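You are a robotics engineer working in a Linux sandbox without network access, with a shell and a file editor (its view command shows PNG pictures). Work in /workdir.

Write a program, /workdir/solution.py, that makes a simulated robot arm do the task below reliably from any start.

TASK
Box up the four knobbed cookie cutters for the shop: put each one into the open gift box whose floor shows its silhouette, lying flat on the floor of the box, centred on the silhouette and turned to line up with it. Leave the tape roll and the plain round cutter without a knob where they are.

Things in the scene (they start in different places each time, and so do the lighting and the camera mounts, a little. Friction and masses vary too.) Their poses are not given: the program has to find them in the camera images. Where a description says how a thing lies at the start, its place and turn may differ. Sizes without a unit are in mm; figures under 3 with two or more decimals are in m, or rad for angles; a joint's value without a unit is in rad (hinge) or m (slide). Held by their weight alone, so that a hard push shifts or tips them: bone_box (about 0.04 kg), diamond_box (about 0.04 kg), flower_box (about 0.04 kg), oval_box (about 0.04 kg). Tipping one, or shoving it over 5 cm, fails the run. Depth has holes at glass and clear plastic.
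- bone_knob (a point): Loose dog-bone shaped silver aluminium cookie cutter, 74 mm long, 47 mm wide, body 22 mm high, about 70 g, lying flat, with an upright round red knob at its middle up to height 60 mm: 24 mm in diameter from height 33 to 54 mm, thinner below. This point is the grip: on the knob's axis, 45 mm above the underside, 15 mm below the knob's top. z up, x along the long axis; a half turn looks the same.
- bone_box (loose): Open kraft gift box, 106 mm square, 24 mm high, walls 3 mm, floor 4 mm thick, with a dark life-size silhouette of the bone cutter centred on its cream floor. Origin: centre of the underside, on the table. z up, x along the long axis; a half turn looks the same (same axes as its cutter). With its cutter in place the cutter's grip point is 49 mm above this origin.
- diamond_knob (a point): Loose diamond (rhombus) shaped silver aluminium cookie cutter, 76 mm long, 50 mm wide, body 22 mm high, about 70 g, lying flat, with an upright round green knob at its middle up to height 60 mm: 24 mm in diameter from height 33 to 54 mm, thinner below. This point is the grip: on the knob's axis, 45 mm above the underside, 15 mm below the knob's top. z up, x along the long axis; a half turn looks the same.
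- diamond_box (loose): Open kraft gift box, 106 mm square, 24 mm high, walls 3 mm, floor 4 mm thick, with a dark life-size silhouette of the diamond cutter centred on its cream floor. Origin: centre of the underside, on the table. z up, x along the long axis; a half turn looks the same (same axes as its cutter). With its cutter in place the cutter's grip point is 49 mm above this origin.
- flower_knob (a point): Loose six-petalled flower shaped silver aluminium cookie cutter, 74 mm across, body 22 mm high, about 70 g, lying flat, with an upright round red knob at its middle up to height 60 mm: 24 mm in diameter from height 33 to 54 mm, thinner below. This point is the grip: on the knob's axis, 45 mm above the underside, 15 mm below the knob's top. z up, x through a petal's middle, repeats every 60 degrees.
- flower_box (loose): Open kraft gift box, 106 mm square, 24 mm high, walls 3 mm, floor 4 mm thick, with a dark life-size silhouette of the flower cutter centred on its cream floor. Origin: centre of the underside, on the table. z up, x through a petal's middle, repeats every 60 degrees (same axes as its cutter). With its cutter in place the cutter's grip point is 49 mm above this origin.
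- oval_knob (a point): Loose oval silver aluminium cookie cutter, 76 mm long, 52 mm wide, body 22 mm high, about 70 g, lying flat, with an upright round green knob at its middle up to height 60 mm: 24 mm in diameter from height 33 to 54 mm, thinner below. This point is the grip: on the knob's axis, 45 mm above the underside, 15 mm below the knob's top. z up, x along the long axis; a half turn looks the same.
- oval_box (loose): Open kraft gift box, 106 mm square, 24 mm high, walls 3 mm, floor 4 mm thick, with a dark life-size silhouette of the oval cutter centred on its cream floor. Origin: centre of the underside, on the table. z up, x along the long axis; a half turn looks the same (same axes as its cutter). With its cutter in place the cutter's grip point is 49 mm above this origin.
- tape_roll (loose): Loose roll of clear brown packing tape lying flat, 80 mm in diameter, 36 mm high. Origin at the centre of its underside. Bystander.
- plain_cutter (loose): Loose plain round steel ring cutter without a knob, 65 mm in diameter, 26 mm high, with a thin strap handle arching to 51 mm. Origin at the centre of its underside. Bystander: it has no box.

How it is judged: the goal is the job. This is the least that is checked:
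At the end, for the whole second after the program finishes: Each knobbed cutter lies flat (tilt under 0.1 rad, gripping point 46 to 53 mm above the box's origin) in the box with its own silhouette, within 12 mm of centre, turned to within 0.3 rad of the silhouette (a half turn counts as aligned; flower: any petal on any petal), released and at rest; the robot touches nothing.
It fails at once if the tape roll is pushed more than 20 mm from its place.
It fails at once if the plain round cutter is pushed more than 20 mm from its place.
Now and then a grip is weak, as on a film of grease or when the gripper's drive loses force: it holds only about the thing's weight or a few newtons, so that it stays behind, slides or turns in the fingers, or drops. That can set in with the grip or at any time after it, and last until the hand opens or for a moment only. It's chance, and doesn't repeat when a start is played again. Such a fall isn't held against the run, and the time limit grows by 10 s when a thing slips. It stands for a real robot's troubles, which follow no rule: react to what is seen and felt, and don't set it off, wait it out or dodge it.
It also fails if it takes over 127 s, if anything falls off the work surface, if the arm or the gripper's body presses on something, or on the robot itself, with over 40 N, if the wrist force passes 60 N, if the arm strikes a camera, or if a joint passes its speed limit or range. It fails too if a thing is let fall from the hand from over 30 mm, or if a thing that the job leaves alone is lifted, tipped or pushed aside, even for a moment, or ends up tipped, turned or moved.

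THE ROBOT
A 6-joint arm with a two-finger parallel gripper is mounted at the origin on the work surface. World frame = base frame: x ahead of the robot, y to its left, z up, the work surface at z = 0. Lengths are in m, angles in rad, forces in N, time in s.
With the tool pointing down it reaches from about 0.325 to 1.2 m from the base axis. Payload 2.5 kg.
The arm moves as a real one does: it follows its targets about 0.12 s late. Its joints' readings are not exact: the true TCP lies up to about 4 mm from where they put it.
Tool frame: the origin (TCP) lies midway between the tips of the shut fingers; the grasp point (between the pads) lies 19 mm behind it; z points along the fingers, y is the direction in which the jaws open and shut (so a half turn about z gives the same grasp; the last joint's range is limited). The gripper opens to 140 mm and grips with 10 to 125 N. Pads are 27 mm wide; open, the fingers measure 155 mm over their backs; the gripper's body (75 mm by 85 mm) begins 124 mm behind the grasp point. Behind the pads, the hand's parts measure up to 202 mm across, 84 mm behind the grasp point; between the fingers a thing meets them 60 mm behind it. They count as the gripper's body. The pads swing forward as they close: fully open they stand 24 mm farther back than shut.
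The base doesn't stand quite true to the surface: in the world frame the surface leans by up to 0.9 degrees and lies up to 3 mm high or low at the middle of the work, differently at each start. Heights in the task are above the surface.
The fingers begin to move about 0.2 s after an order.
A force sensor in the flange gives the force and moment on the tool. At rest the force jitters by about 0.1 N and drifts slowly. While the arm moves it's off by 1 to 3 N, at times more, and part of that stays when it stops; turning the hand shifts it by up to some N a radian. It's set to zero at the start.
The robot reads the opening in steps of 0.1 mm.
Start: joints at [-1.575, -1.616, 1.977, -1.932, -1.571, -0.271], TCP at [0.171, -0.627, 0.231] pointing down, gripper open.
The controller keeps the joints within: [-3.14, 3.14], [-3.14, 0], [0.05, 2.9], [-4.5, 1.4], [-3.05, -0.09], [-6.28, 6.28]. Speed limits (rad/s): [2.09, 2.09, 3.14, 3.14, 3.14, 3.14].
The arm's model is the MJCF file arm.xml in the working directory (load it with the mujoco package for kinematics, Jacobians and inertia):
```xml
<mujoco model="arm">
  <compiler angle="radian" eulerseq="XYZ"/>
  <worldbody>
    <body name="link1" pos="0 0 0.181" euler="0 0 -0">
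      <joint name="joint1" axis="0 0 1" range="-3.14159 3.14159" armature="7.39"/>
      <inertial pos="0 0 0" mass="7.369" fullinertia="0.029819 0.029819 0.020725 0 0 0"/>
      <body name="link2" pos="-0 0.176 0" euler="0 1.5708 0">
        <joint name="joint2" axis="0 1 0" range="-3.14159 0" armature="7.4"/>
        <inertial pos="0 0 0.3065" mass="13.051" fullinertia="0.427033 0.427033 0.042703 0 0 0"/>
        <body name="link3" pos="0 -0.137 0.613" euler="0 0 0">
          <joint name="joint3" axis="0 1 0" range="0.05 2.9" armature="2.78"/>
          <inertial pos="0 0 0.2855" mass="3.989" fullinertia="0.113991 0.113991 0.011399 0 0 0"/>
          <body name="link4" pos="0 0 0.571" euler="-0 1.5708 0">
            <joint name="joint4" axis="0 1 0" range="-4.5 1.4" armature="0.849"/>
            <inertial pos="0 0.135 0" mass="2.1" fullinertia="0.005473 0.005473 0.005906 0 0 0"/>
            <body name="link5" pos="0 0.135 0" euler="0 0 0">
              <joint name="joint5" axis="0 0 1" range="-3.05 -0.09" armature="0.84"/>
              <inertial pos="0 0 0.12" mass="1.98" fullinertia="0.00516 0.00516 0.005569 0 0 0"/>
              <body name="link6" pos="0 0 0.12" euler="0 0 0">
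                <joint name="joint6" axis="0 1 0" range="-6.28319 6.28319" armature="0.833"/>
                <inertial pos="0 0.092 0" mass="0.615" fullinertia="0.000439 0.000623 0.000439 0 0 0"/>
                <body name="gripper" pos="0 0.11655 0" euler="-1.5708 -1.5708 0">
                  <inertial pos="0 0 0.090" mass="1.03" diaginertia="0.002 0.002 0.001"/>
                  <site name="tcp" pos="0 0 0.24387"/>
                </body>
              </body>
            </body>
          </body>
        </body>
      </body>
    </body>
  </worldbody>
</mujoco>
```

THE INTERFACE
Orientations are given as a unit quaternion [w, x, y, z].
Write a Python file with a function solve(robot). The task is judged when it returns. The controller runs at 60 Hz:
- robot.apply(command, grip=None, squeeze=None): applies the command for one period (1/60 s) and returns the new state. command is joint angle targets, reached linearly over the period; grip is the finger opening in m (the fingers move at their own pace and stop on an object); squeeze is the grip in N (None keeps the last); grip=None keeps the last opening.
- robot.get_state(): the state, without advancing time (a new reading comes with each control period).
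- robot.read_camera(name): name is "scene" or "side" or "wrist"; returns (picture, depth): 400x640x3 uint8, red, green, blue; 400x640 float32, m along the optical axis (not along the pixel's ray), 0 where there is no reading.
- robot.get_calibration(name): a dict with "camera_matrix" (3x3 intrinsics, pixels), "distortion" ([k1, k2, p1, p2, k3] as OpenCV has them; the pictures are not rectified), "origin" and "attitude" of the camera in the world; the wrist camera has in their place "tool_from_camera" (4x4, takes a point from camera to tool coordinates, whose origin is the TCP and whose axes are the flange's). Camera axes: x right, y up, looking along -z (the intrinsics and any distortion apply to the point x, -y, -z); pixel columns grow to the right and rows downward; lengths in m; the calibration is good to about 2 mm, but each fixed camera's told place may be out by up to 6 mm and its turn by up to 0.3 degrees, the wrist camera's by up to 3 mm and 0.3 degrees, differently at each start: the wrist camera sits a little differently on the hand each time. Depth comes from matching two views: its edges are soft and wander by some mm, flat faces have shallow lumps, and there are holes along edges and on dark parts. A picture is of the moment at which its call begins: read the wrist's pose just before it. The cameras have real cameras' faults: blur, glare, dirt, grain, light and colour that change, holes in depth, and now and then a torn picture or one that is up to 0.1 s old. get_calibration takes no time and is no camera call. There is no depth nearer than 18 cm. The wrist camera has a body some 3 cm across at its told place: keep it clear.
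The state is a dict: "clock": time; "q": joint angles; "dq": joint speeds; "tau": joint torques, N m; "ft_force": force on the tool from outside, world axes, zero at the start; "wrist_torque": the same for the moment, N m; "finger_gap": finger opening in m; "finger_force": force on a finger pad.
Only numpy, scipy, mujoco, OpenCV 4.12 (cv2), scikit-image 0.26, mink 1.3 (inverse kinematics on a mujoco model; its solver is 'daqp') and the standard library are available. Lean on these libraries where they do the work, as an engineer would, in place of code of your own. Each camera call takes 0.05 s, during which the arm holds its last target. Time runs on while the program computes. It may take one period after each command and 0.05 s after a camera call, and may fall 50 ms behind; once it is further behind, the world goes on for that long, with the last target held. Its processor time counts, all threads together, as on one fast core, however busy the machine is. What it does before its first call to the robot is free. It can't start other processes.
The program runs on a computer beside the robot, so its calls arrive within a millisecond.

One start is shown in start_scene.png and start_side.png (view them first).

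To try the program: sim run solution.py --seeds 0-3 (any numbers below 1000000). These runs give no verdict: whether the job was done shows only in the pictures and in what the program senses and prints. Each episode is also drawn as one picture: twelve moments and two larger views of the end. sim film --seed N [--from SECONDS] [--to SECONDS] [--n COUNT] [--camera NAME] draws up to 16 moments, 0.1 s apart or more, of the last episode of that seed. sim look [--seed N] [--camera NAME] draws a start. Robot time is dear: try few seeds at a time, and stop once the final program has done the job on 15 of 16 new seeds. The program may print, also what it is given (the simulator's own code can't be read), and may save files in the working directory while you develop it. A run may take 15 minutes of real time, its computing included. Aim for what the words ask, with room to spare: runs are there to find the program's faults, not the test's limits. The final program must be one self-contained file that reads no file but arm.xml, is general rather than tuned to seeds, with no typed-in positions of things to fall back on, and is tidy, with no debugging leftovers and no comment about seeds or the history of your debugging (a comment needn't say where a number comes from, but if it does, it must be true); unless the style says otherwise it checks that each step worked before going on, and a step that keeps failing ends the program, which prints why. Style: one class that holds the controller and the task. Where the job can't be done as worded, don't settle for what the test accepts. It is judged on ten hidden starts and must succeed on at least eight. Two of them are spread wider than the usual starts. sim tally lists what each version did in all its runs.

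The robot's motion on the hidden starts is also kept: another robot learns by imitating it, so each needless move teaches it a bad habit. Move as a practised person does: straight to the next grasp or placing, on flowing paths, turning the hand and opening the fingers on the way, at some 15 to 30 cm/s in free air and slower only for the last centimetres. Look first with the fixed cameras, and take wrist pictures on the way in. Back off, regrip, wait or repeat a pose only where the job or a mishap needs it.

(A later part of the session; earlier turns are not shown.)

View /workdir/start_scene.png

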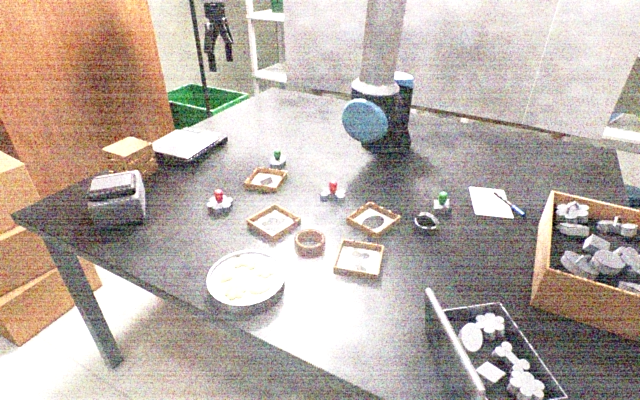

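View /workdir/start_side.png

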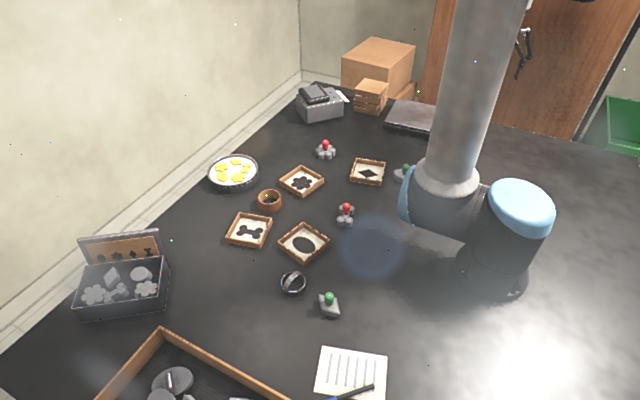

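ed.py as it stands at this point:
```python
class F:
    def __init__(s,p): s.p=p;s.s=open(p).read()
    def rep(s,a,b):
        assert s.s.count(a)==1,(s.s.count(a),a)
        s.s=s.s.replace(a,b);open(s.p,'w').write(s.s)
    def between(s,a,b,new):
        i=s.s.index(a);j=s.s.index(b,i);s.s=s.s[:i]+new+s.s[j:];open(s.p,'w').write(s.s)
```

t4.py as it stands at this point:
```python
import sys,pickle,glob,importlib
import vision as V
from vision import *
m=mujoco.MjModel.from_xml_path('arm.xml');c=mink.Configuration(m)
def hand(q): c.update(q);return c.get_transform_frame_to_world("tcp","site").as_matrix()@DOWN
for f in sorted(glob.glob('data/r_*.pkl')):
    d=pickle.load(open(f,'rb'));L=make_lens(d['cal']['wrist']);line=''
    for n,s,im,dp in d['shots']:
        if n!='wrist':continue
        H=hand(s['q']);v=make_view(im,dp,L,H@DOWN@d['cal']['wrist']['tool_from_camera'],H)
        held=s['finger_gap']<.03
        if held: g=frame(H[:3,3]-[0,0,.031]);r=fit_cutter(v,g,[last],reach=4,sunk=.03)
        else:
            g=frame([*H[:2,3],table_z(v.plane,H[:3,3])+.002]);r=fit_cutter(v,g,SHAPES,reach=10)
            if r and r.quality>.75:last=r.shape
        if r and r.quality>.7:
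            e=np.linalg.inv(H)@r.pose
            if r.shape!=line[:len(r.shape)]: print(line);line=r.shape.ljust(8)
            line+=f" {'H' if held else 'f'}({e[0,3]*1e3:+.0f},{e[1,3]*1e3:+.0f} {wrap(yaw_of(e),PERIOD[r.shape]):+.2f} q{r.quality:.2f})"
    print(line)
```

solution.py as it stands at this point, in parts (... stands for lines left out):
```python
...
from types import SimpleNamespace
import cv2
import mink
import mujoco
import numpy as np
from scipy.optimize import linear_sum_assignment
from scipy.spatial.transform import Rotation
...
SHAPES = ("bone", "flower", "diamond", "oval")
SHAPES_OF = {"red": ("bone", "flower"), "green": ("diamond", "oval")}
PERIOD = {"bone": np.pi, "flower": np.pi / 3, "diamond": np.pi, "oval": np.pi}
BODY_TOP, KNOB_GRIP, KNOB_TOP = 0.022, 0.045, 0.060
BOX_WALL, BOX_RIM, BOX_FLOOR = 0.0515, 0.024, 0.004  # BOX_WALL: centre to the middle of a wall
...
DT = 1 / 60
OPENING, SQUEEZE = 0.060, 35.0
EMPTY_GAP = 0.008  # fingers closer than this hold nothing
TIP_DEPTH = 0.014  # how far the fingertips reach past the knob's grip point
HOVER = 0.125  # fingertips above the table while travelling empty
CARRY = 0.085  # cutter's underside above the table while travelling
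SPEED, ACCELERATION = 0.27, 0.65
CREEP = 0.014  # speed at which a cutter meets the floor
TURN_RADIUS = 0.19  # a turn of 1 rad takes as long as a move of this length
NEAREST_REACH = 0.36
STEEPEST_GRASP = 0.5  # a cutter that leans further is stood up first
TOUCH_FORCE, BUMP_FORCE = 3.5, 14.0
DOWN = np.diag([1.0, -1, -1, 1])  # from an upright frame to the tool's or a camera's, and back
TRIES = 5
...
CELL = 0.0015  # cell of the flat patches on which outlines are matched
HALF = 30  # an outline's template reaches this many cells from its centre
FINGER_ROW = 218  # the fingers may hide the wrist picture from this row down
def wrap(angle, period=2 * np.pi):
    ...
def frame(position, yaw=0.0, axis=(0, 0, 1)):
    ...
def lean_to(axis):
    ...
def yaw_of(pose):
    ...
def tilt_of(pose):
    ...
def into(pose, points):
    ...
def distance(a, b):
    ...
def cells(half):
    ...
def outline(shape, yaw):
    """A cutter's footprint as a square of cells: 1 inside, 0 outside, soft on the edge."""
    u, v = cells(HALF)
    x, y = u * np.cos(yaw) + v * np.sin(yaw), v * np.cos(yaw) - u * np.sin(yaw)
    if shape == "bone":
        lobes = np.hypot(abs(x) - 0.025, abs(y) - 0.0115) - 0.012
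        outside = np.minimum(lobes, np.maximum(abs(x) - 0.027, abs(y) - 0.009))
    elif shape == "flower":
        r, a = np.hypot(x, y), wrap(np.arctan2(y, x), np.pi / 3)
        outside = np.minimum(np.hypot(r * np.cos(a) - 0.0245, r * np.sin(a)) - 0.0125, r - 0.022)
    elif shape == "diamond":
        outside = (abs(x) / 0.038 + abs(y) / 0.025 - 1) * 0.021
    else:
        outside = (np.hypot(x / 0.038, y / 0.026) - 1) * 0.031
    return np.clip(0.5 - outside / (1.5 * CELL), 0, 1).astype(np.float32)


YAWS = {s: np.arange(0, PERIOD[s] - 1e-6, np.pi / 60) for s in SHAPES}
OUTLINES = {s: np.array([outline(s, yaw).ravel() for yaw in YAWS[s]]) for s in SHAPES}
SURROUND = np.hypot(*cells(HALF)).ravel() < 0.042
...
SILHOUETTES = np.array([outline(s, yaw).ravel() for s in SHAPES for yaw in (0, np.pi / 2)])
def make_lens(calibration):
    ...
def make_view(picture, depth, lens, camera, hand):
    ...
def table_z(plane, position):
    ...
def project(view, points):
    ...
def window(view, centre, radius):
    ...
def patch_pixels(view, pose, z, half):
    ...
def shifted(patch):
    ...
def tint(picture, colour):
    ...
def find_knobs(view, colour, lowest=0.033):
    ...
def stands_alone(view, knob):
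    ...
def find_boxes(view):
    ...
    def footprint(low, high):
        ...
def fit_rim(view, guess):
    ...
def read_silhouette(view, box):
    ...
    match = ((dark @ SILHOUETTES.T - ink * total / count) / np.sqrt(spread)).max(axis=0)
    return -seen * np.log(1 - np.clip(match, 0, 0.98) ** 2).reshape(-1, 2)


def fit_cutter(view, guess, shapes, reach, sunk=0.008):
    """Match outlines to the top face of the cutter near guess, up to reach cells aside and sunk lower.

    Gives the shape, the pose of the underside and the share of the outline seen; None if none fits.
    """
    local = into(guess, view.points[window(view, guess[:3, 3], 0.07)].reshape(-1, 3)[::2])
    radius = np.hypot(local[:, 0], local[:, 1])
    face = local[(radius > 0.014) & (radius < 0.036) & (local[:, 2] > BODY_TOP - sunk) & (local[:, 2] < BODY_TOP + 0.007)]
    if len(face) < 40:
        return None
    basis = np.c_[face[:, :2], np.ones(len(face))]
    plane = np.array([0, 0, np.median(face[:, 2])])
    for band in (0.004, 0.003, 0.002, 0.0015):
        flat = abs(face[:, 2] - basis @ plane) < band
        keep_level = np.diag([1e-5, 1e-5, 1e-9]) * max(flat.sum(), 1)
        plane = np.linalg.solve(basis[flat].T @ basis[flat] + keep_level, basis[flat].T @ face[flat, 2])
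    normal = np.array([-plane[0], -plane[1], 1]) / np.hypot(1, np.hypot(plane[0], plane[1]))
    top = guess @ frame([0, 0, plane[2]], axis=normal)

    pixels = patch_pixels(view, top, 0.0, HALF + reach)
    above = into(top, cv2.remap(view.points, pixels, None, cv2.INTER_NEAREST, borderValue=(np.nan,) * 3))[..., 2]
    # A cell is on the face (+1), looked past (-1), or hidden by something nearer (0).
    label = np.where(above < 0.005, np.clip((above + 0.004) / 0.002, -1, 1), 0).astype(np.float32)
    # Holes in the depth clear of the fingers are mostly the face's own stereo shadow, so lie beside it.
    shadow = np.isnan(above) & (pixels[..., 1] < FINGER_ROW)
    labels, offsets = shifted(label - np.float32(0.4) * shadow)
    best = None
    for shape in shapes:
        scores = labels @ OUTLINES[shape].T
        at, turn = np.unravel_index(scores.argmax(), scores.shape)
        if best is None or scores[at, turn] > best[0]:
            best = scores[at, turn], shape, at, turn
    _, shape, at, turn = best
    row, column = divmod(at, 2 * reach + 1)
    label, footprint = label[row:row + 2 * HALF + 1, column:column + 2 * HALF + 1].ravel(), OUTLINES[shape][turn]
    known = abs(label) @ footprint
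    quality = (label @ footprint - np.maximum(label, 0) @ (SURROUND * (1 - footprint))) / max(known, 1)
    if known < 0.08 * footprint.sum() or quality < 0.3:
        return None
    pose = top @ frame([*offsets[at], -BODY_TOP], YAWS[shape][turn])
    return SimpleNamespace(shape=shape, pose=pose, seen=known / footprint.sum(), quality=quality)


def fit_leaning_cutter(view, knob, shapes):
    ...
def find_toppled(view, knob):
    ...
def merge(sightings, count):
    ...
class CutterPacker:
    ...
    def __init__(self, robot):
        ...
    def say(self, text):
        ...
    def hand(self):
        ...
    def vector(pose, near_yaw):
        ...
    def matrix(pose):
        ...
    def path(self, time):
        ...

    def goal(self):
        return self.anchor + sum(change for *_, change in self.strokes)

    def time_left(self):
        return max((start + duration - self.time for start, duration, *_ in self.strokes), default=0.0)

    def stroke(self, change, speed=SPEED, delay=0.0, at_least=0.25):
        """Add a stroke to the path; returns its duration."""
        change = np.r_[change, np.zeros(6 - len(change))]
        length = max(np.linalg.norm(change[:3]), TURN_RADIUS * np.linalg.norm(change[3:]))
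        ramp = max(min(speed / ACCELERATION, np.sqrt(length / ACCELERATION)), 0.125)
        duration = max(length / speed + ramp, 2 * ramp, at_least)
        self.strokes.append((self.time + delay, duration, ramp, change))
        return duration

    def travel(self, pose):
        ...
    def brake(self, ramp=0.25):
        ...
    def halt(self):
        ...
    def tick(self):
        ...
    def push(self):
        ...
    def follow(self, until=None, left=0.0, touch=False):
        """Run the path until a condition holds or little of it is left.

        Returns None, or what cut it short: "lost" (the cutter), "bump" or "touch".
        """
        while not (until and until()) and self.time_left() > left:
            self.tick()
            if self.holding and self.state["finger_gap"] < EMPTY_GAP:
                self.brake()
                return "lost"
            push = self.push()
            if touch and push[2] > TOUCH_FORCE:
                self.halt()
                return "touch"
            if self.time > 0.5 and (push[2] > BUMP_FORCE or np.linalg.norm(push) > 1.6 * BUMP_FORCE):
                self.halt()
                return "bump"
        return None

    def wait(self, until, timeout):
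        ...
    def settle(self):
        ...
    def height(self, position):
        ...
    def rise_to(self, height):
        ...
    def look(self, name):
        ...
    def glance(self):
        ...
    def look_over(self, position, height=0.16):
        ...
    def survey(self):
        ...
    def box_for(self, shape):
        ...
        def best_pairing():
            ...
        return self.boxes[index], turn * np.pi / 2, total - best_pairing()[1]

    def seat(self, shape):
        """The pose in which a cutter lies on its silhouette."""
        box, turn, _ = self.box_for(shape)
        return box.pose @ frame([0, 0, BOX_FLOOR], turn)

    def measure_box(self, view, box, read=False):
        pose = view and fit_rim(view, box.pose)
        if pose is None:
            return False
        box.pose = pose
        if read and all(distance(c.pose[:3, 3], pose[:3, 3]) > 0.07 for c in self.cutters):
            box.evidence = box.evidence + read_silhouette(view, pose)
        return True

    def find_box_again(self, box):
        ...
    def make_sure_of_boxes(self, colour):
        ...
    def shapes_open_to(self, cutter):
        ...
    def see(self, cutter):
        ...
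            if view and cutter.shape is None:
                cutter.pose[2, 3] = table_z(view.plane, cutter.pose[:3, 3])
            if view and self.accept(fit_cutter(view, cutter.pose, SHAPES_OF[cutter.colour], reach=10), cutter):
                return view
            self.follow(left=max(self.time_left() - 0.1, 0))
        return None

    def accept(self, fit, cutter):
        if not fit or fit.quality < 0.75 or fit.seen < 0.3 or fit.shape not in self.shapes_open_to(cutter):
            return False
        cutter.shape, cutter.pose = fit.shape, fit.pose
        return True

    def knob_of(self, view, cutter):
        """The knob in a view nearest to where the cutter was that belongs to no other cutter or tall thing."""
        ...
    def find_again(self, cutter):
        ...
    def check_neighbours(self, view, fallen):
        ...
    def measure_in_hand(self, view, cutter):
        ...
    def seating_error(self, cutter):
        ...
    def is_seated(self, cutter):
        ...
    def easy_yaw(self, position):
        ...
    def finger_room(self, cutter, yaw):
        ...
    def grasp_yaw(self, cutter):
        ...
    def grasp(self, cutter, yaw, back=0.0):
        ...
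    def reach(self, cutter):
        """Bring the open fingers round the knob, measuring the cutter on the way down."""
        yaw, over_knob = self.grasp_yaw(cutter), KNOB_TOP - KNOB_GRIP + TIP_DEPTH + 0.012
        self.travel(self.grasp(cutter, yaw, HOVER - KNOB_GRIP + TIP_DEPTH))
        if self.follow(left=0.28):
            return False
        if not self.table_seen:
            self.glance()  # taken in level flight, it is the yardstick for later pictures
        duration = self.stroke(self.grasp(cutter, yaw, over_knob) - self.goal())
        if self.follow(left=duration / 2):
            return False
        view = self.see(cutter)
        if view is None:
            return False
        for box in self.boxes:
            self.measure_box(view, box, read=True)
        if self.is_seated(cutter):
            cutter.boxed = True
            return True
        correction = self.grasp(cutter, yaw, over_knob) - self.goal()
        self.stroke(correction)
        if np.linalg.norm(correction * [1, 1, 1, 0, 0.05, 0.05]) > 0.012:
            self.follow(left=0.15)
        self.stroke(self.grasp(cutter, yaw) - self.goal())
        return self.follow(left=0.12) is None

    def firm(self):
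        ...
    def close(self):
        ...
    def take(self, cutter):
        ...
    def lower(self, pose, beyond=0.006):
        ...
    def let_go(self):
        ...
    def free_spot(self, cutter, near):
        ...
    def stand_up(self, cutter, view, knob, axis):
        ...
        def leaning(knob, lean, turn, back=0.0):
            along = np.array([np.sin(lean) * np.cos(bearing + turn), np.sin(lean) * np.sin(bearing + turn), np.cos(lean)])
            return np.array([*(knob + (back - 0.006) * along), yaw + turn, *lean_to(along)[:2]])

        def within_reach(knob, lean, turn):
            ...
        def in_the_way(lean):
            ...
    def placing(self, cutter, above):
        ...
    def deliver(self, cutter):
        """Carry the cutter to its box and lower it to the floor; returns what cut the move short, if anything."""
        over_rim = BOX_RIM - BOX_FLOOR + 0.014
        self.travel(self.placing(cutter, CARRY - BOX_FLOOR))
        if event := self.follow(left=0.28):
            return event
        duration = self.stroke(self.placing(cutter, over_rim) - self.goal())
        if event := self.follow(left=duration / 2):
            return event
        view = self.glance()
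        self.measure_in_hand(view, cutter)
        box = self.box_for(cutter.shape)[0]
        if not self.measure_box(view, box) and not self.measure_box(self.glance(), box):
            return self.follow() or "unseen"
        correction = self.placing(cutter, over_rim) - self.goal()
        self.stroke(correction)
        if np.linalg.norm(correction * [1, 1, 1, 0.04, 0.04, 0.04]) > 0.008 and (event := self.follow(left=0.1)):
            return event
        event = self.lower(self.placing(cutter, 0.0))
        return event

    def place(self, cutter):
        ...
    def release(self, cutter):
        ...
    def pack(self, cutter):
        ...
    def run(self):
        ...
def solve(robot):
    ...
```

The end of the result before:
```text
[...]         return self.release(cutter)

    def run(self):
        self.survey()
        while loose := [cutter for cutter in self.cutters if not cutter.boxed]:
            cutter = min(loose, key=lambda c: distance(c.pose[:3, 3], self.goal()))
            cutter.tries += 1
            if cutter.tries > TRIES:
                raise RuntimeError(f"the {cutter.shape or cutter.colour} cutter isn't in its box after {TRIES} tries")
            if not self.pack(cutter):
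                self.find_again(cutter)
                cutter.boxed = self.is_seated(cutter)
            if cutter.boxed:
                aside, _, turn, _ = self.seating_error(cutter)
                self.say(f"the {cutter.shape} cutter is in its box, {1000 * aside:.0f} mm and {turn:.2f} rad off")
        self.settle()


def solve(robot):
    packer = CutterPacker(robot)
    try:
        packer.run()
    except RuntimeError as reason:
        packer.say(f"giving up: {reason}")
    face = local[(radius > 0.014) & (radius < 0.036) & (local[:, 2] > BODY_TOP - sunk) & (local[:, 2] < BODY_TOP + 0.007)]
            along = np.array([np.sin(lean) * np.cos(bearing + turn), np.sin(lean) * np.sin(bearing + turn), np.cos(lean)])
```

```bash
cd /workdir; python - <<'E'
from ed import F
s=F('solution.py')
s.rep('''        event = self.lower(self.placing(cutter, 0.0))
        return event
''','''        return self.lower(self.placing(cutter, 0.0))
''')
s.rep(", delay=0.0, at_least=0.25)",", delay=0.0)");s.rep("2 * ramp, at_least)","2 * ramp)")
s.rep("if self.time > 0.5 and (push[2] > BUMP_FORCE or np.linalg.norm(push) > 1.6 * BUMP_FORCE):","if push[2] > BUMP_FORCE or np.linalg.norm(push) > 1.6 * BUMP_FORCE:")
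s.rep("# taken in level flight, it is the yardstick for later pictures","# taken before the descent, its table height is the yardstick for later pictures")
s.rep('''    radius = np.hypot(local[:, 0], local[:, 1])
    face = local[(radius > 0.014) & (radius < 0.036) & (local[:, 2] > BODY_TOP - sunk) & (local[:, 2] < BODY_TOP + 0.007)]
''','''    radius, level = np.hypot(local[:, 0], local[:, 1]), local[:, 2] - BODY_TOP
    face = local[(radius > 0.014) & (radius < 0.036) & (level > -sunk) & (level < 0.007)]
''')
s.rep('''            along = np.array([np.sin(lean) * np.cos(bearing + turn), np.sin(lean) * np.sin(bearing + turn), np.cos(lean)])
''','''            along = Rotation.from_euler("yz", [lean, bearing + turn]).apply([0, 0, 1])
''')
s.rep('''Gives the shape, the pose of the underside and the share of the outline seen; None if none fits.''','''Gives the shape, the pose of the underside, the share of the outline seen and the quality of the
    match (1 at best); None if nothing fits.''')
s.rep('''    def measure_box(self, view, box, read=False):
''','''    def measure_box(self, view, box, read=False):
        """Refine a box's pose and, if asked, read its silhouette again; returns whether its rim was seen."""
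''')
s.rep('''    def accept(self, fit, cutter):
''','''    def accept(self, fit, cutter):
        """Take a fit as the cutter's shape and pose if it is good enough."""
''')
s.rep('''        self.stroke(correction)
        if np.linalg.norm(correction * [1, 1, 1, 0, 0.05, 0.05]) > 0.012:
            self.follow(left=0.15)
''','''        self.stroke(correction)
        if np.linalg.norm(correction * [1, 1, 1, 0, 0.05, 0.05]) > 0.012 and self.follow(left=0.15):
            return False
''')
E
sim run solution.py --seeds 100-105
```

```text
seed 100: ran (26.29 s, 0.39 s of it while the program computed)
  peaks (forces smoothed over 0.04 s; joint_speed as a share of its limit): {'wrist_N': 14.03, 'joint_speed': 0.34}
  printed:
    [  6.9 s] the flower cutter is in its box, 1 mm and 0.00 rad off
    [ 12.7 s] the oval cutter is in its box, 3 mm and 0.05 rad off
    [ 18.3 s] the bone cutter is in its box, 2 mm and 0.00 rad off
    [ 24.6 s] the diamond cutter is in its box, 1 mm and 0.00 rad off
seed 101: ran (30.12 s, 0.37 s of it while the program computed)
  peaks (forces smoothed over 0.04 s; joint_speed as a share of its limit): {'wrist_N': 18.46, 'joint_speed': 0.39}
  printed:
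    [  7.7 s] the diamond cutter is in its box, 1 mm and 0.00 rad off
    [ 13.9 s] the oval cutter is in its box, 2 mm and 0.16 rad off
    [ 21.0 s] the bone cutter is in its box, 1 mm and 0.00 rad off
    [ 28.4 s] the flower cutter is in its box, 2 mm and 0.00 rad off
seed 102: ran (29.22 s, 0.29 s of it while the program computed)
  peaks (forces smoothed over 0.04 s; joint_speed as a share of its limit): {'wrist_N': 13.47, 'joint_speed': 0.39}
  printed:
    [  7.3 s] the bone cutter is in its box, 2 mm and 0.01 rad off
    [  9.5 s] the grip is giving way
    [ 14.9 s] the flower cutter is in its box, 3 mm and 0.00 rad off
    [ 21.2 s] the diamond cutter is in its box, 1 mm and 0.01 rad off
    [ 27.5 s] the oval cutter is in its box, 1 mm and 0.11 rad off
seed 103: ran (25.88 s, 0.32 s of it while the program computed)
  peaks (forces smoothed over 0.04 s; joint_speed as a share of its limit): {'wrist_N': 19.37, 'joint_speed': 0.26}
  printed:
    [  6.8 s] the bone cutter is in its box, 1 mm and 0.00 rad off
    [ 12.8 s] the oval cutter is in its box, 3 mm and 0.11 rad off
    [ 17.9 s] the flower cutter is in its box, 1 mm and 0.00 rad off
    [ 24.1 s] the diamond cutter is in its box, 1 mm and 0.00 rad off
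seed 104: ran (27.48 s, 0.32 s of it while the program computed)
  peaks (forces smoothed over 0.04 s; joint_speed as a share of its limit): {'wrist_N': 17.47, 'joint_speed': 0.36}
  printed:
    [  7.1 s] the bone cutter is in its box, 2 mm and 0.00 rad off
    [ 12.2 s] the flower cutter is in its box, 3 mm and 0.00 rad off
    [ 17.5 s] the oval cutter is in its box, 3 mm and 0.05 rad off
    [ 25.8 s] the diamond cutter is in its box, 2 mm and 0.05 rad off
seed 105: ran (25.37 s, 0.34 s of it while the program computed)
  peaks (forces smoothed over 0.04 s; joint_speed as a share of its limit): {'wrist_N': 14.08, 'joint_speed': 0.27}
  printed:
    [  6.5 s] the oval cutter is in its box, 2 mm and 0.10 rad off
    [ 11.2 s] the diamond cutter is in its box, 2 mm and 0.05 rad off
    [ 14.1 s] the grip is giving way
    [ 18.7 s] the flower cutter is in its box, 3 mm and 0.05 rad off
    [ 23.7 s] the bone cutter is in its box, 1 mm and 0.05 rad off
seed 100 drawn, picture: /workdir/pics/film_30_100.png
seed 101 drawn, picture: /workdir/pics/film_30_101.png
seed 102 drawn, picture: /workdir/pics/film_30_102.png
seed 103 drawn, picture: /workdir/pics/film_30_103.png
seed 104 drawn, picture: /workdir/pics/film_30_104.png
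seed 105 drawn, picture: /workdir/pics/film_30_105.png
6 run
```

```bash
cd /workdir; cat > t8.py <<'E'
from solution import *
import pickle,glob
from scipy.optimize import minimize
m=mujoco.MjModel.from_xml_path('arm.xml');c=mink.Configuration(m)
def hand(q): c.update(q);return c.get_transform_frame_to_world("tcp","site").as_matrix()@DOWN
S=[];tiles=[]
for f in sorted(glob.glob('data/r_*.pkl')):
    d=pickle.load(open(f,'rb'));L=make_lens(d['cal']['wrist'])
    for n,s,im,dp in d['shots']:
        if n!='wrist':continue
        H=hand(s['q']);v=make_view(im,dp.astype('f4'),L,H@DOWN@d['cal']['wrist']['tool_from_camera'],H)
        held=s['finger_gap']<.03
        if held: r=fit_cutter(v,frame(H[:3,3]-[0,0,.031]),SHAPES,reach=4,sunk=.03)
        else: r=fit_cutter(v,frame([*H[:2,3],table_z(v.plane,H[:3,3])+.002]),SHAPES,reach=10)
        if r and r.shape=='oval' and r.quality>.9:
            S.append((f,s['clock'],held,v,r,H))
            x,y=np.mgrid[-100:100,-100:100]*.0005
            px=project(v,np.dstack([x,y,x*0+.022])@r.pose[:3,:3].T+r.pose[:3,3]);t=cv2.remap(im,px,None,1)[...,::-1].copy()
            a=np.arange(0,6.28,.2)
            for u,w in zip(100+52*np.sin(a),100+76*np.cos(a)): cv2.circle(t,(int(round(u)),int(round(w))),1,(0,0,255),-1)
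            cv2.putText(t,'%.1f'%s['clock'],(2,14),0,.5,(0,255,255));tiles.append(t)
tiles=tiles[:48]
while len(tiles)%8:tiles.append(tiles[0]*0)
cv2.imwrite('a.png',np.vstack([np.hstack(tiles[i:i+8]) for i in range(0,len(tiles),8)]))
pickle.dump(S,open('/tmp/ovals.pkl','wb'))
E
python t8.py
```

View /workdir/a.png

View /workdir/pics/film_30_102.png

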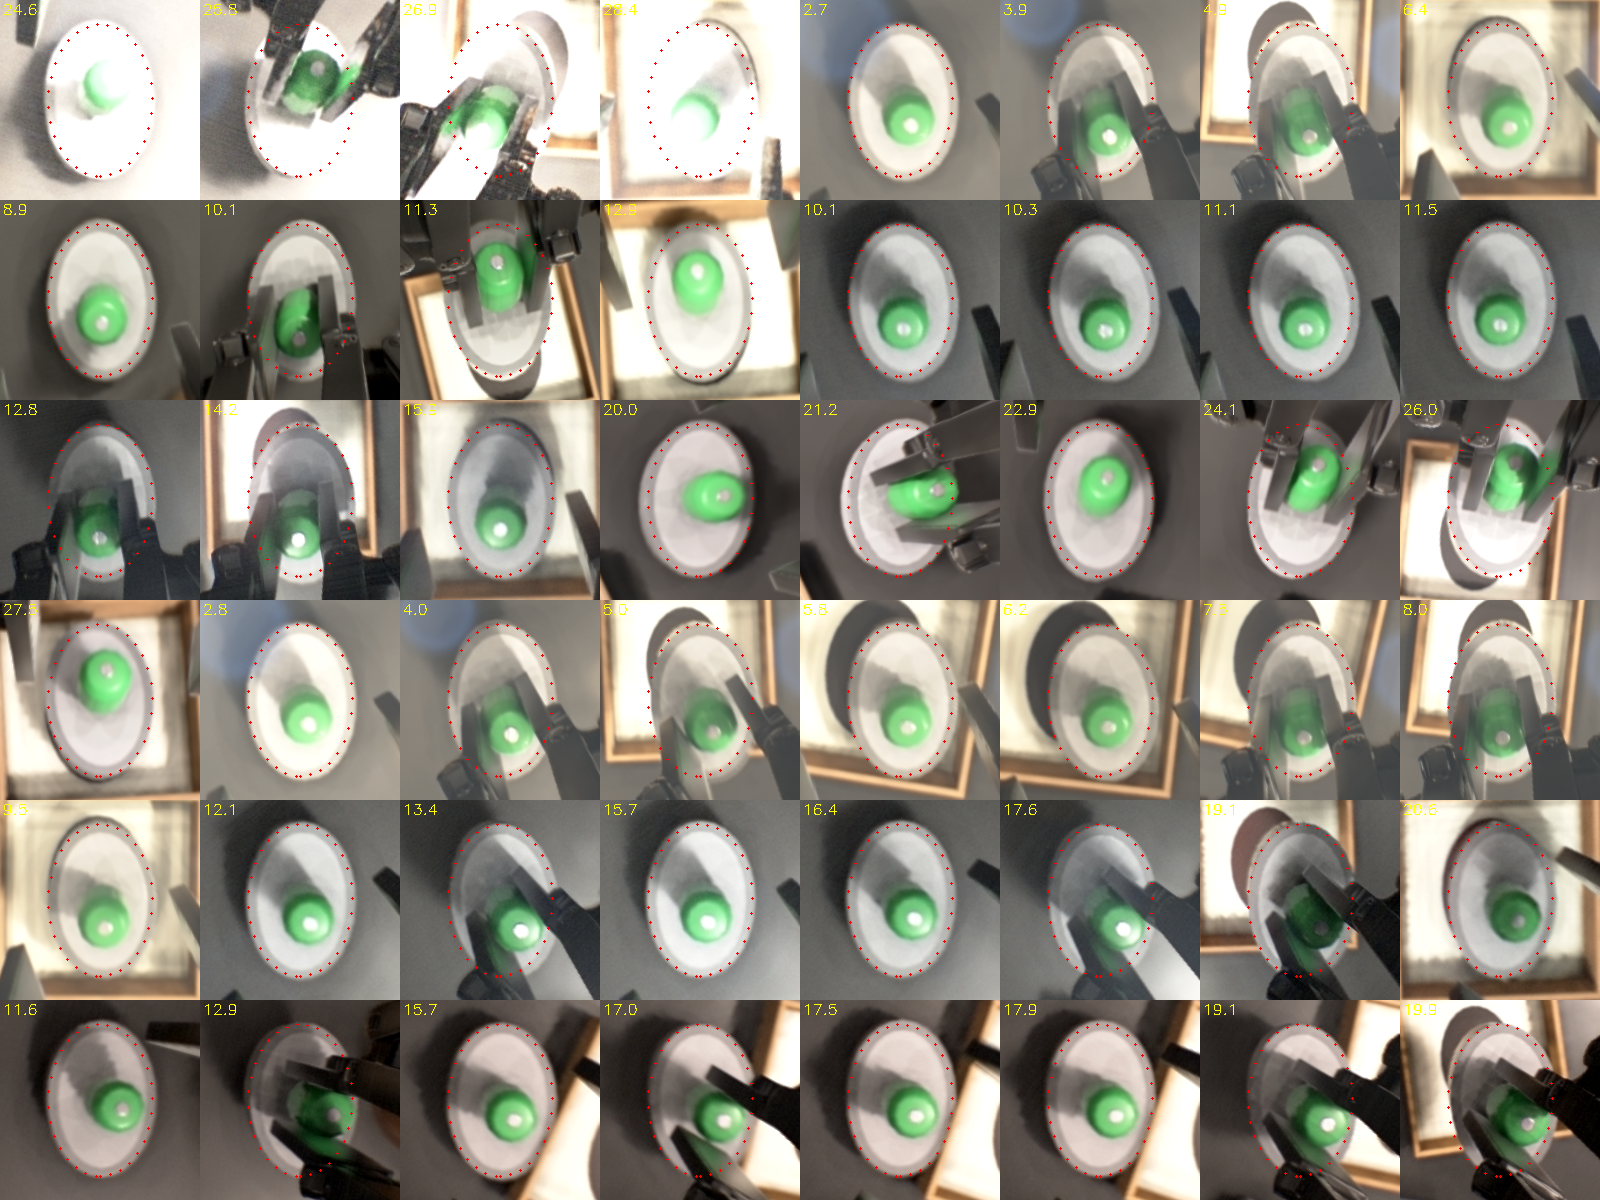

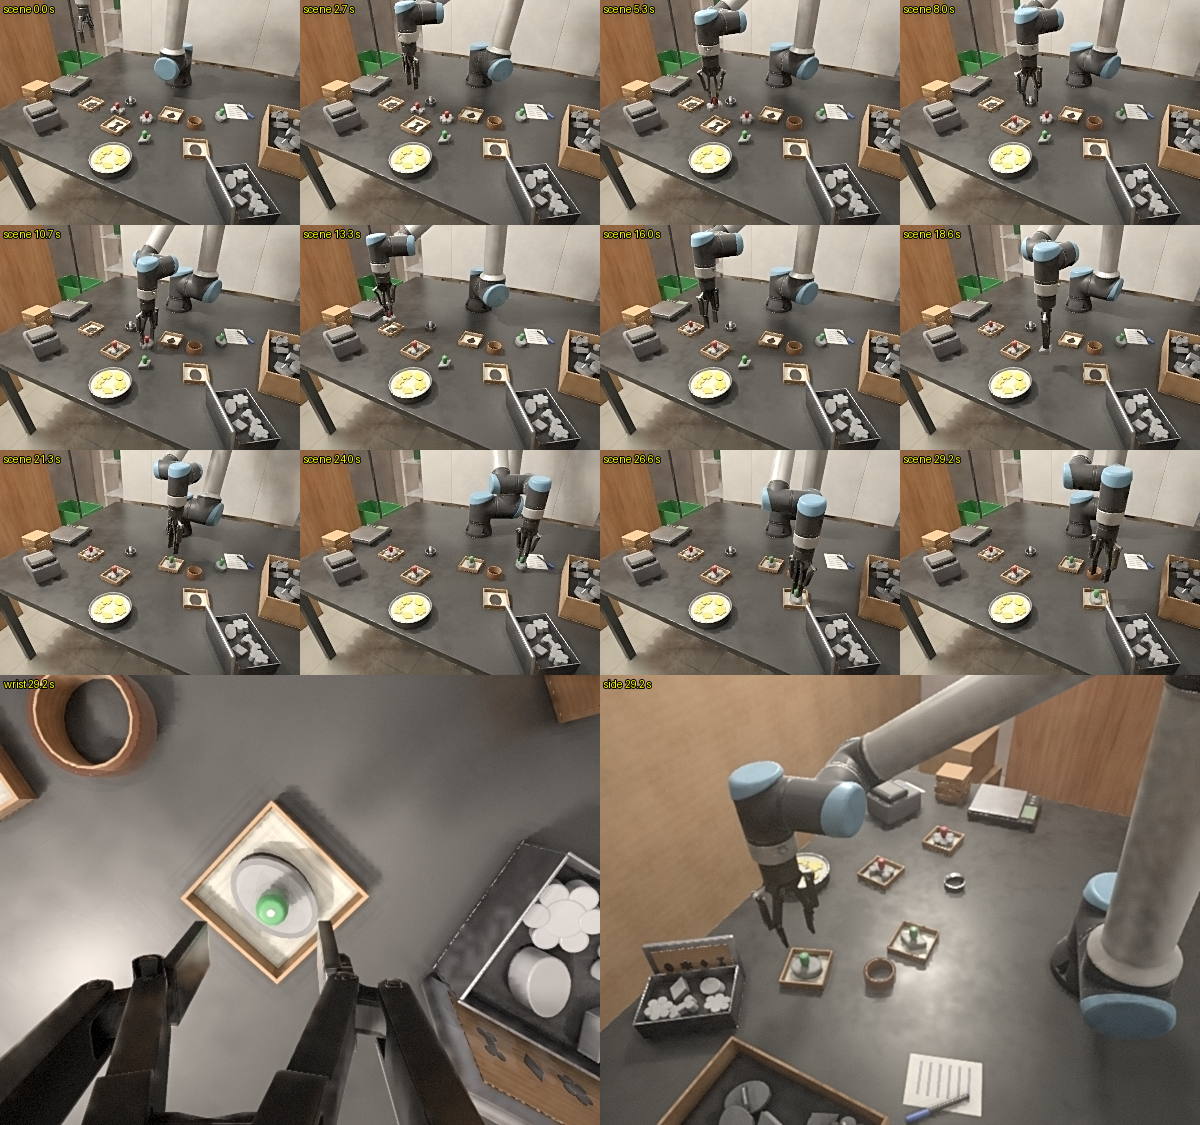

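```bash
cd /workdir; cat > t9.py <<'E'
import solution as Z, inspect
from solution import *
import pickle,glob
m=mujoco.MjModel.from_xml_path('arm.xml');c=mink.Configuration(m)
def hand(q): c.update(q);return c.get_transform_frame_to_world("tcp","site").as_matrix()@DOWN
G=[]
for f in sorted(glob.glob('data/r_*.pkl')):
    d=pickle.load(open(f,'rb'));L=make_lens(d['cal']['wrist']);W=[x for x in d['shots'] if x[0]=='wrist']
    h=''.join('H' if x[1]['finger_gap']<.03 else 'f' for x in W)
    for i in range(len(h)):
        if h[i:i+4]=='fHHf' and W[i+3][1]['clock']-W[i+2][1]['clock']<1.9:
            g=[]
            for n,s,im,dp in W[i:i+4]:
                H=hand(s['q']);g.append((make_view(im,dp.astype('f4'),L,H@DOWN@d['cal']['wrist']['tool_from_camera'],H),H,s['finger_gap']<.03))
            r=fit_cutter(g[3][0],frame([*H[:2,3],table_z(g[3][0].plane,H[:3,3])+.004]),SHAPES,reach=8)
            if r and r.quality>.8 and tilt_of(g[0][1])<.05: G.append((r.shape,g))
src=inspect.getsource(outline)
for grow,soft in [(0,1.5),(.0005,1.5),(.001,1.5),(.0015,1.5),(.002,1.5),(.0005,3),(.001,3),(.0015,3)]:
    exec(src.replace("outside / (1.5 * CELL)",f"(outside-{grow}) / ({soft} * CELL)"))
    Z.OUTLINES={s: np.array([outline(s, yaw).ravel() for yaw in YAWS[s]]) for s in SHAPES}
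    E={s:[] for s in SHAPES};Q=[]
    for sh,g in G:
        y=[]
        for v,H,held in g:
            r=fit_cutter(v,frame(H[:3,3]-[0,0,.031]),[sh],reach=4,sunk=.03) if held else fit_cutter(v,frame([*H[:2,3],table_z(v.plane,H[:3,3])+.002]),[sh],reach=10)
            y.append(yaw_of(np.linalg.inv(H)@r.pose) if r else np.nan);Q.append(r.quality if r else 9)
        E[sh].append(wrap(np.array(y[1:])-y[0],PERIOD[sh]))
    print(grow,soft,' '.join(f"{s}({len(E[s])}) rms {np.sqrt(np.nanmean(np.square(E[s]))):.3f} max {np.nanmax(np.abs(E[s])):.2f} |" for s in SHAPES),np.sort(Q)[:4].round(2))
E
OMP_NUM_THREADS=1 python t9.py
```

```text
0 1.5 bone(9) rms 0.031 max 0.09 | flower(10) rms 0.024 max 0.06 | diamond(9) rms 0.033 max 0.08 | oval(10) rms 0.068 max 0.17 | [0.81 0.82 0.83 0.86]
0.0005 1.5 bone(9) rms 0.029 max 0.09 | flower(10) rms 0.022 max 0.06 | diamond(9) rms 0.033 max 0.08 | oval(10) rms 0.042 max 0.12 | [0.82 0.85 0.85 0.85]
0.001 1.5 bone(9) rms 0.029 max 0.07 | flower(10) rms 0.023 max 0.06 | diamond(9) rms 0.038 max 0.08 | oval(10) rms 0.061 max 0.22 | [0.82 0.83 0.84 0.87]
0.0015 1.5 bone(9) rms 0.029 max 0.09 | flower(10) rms 0.028 max 0.06 | diamond(9) rms 0.029 max 0.08 | oval(10) rms 0.071 max 0.22 | [0.78 0.78 0.82 0.84]
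0.002 1.5 bone(9) rms 0.037 max 0.09 | flower(10) rms 0.028 max 0.06 | diamond(9) rms 0.039 max 0.08 | oval(10) rms 0.091 max 0.22 | [0.71 0.71 0.76 0.77]
0.0005 3 bone(9) rms 0.031 max 0.07 | flower(10) rms 0.025 max 0.07 | diamond(9) rms 0.033 max 0.08 | oval(10) rms 0.056 max 0.17 | [0.75 0.77 0.77 0.78]
0.001 3 bone(9) rms 0.030 max 0.07 | flower(10) rms 0.031 max 0.07 | diamond(9) rms 0.036 max 0.08 | oval(10) rms 0.053 max 0.12 | [0.74 0.75 0.78 0.79]
0.0015 3 bone(9) rms 0.032 max 0.09 | flower(10) rms 0.028 max 0.06 | diamond(9) rms 0.033 max 0.08 | oval(10) rms 0.063 max 0.22 | [0.7  0.72 0.75 0.76]
```

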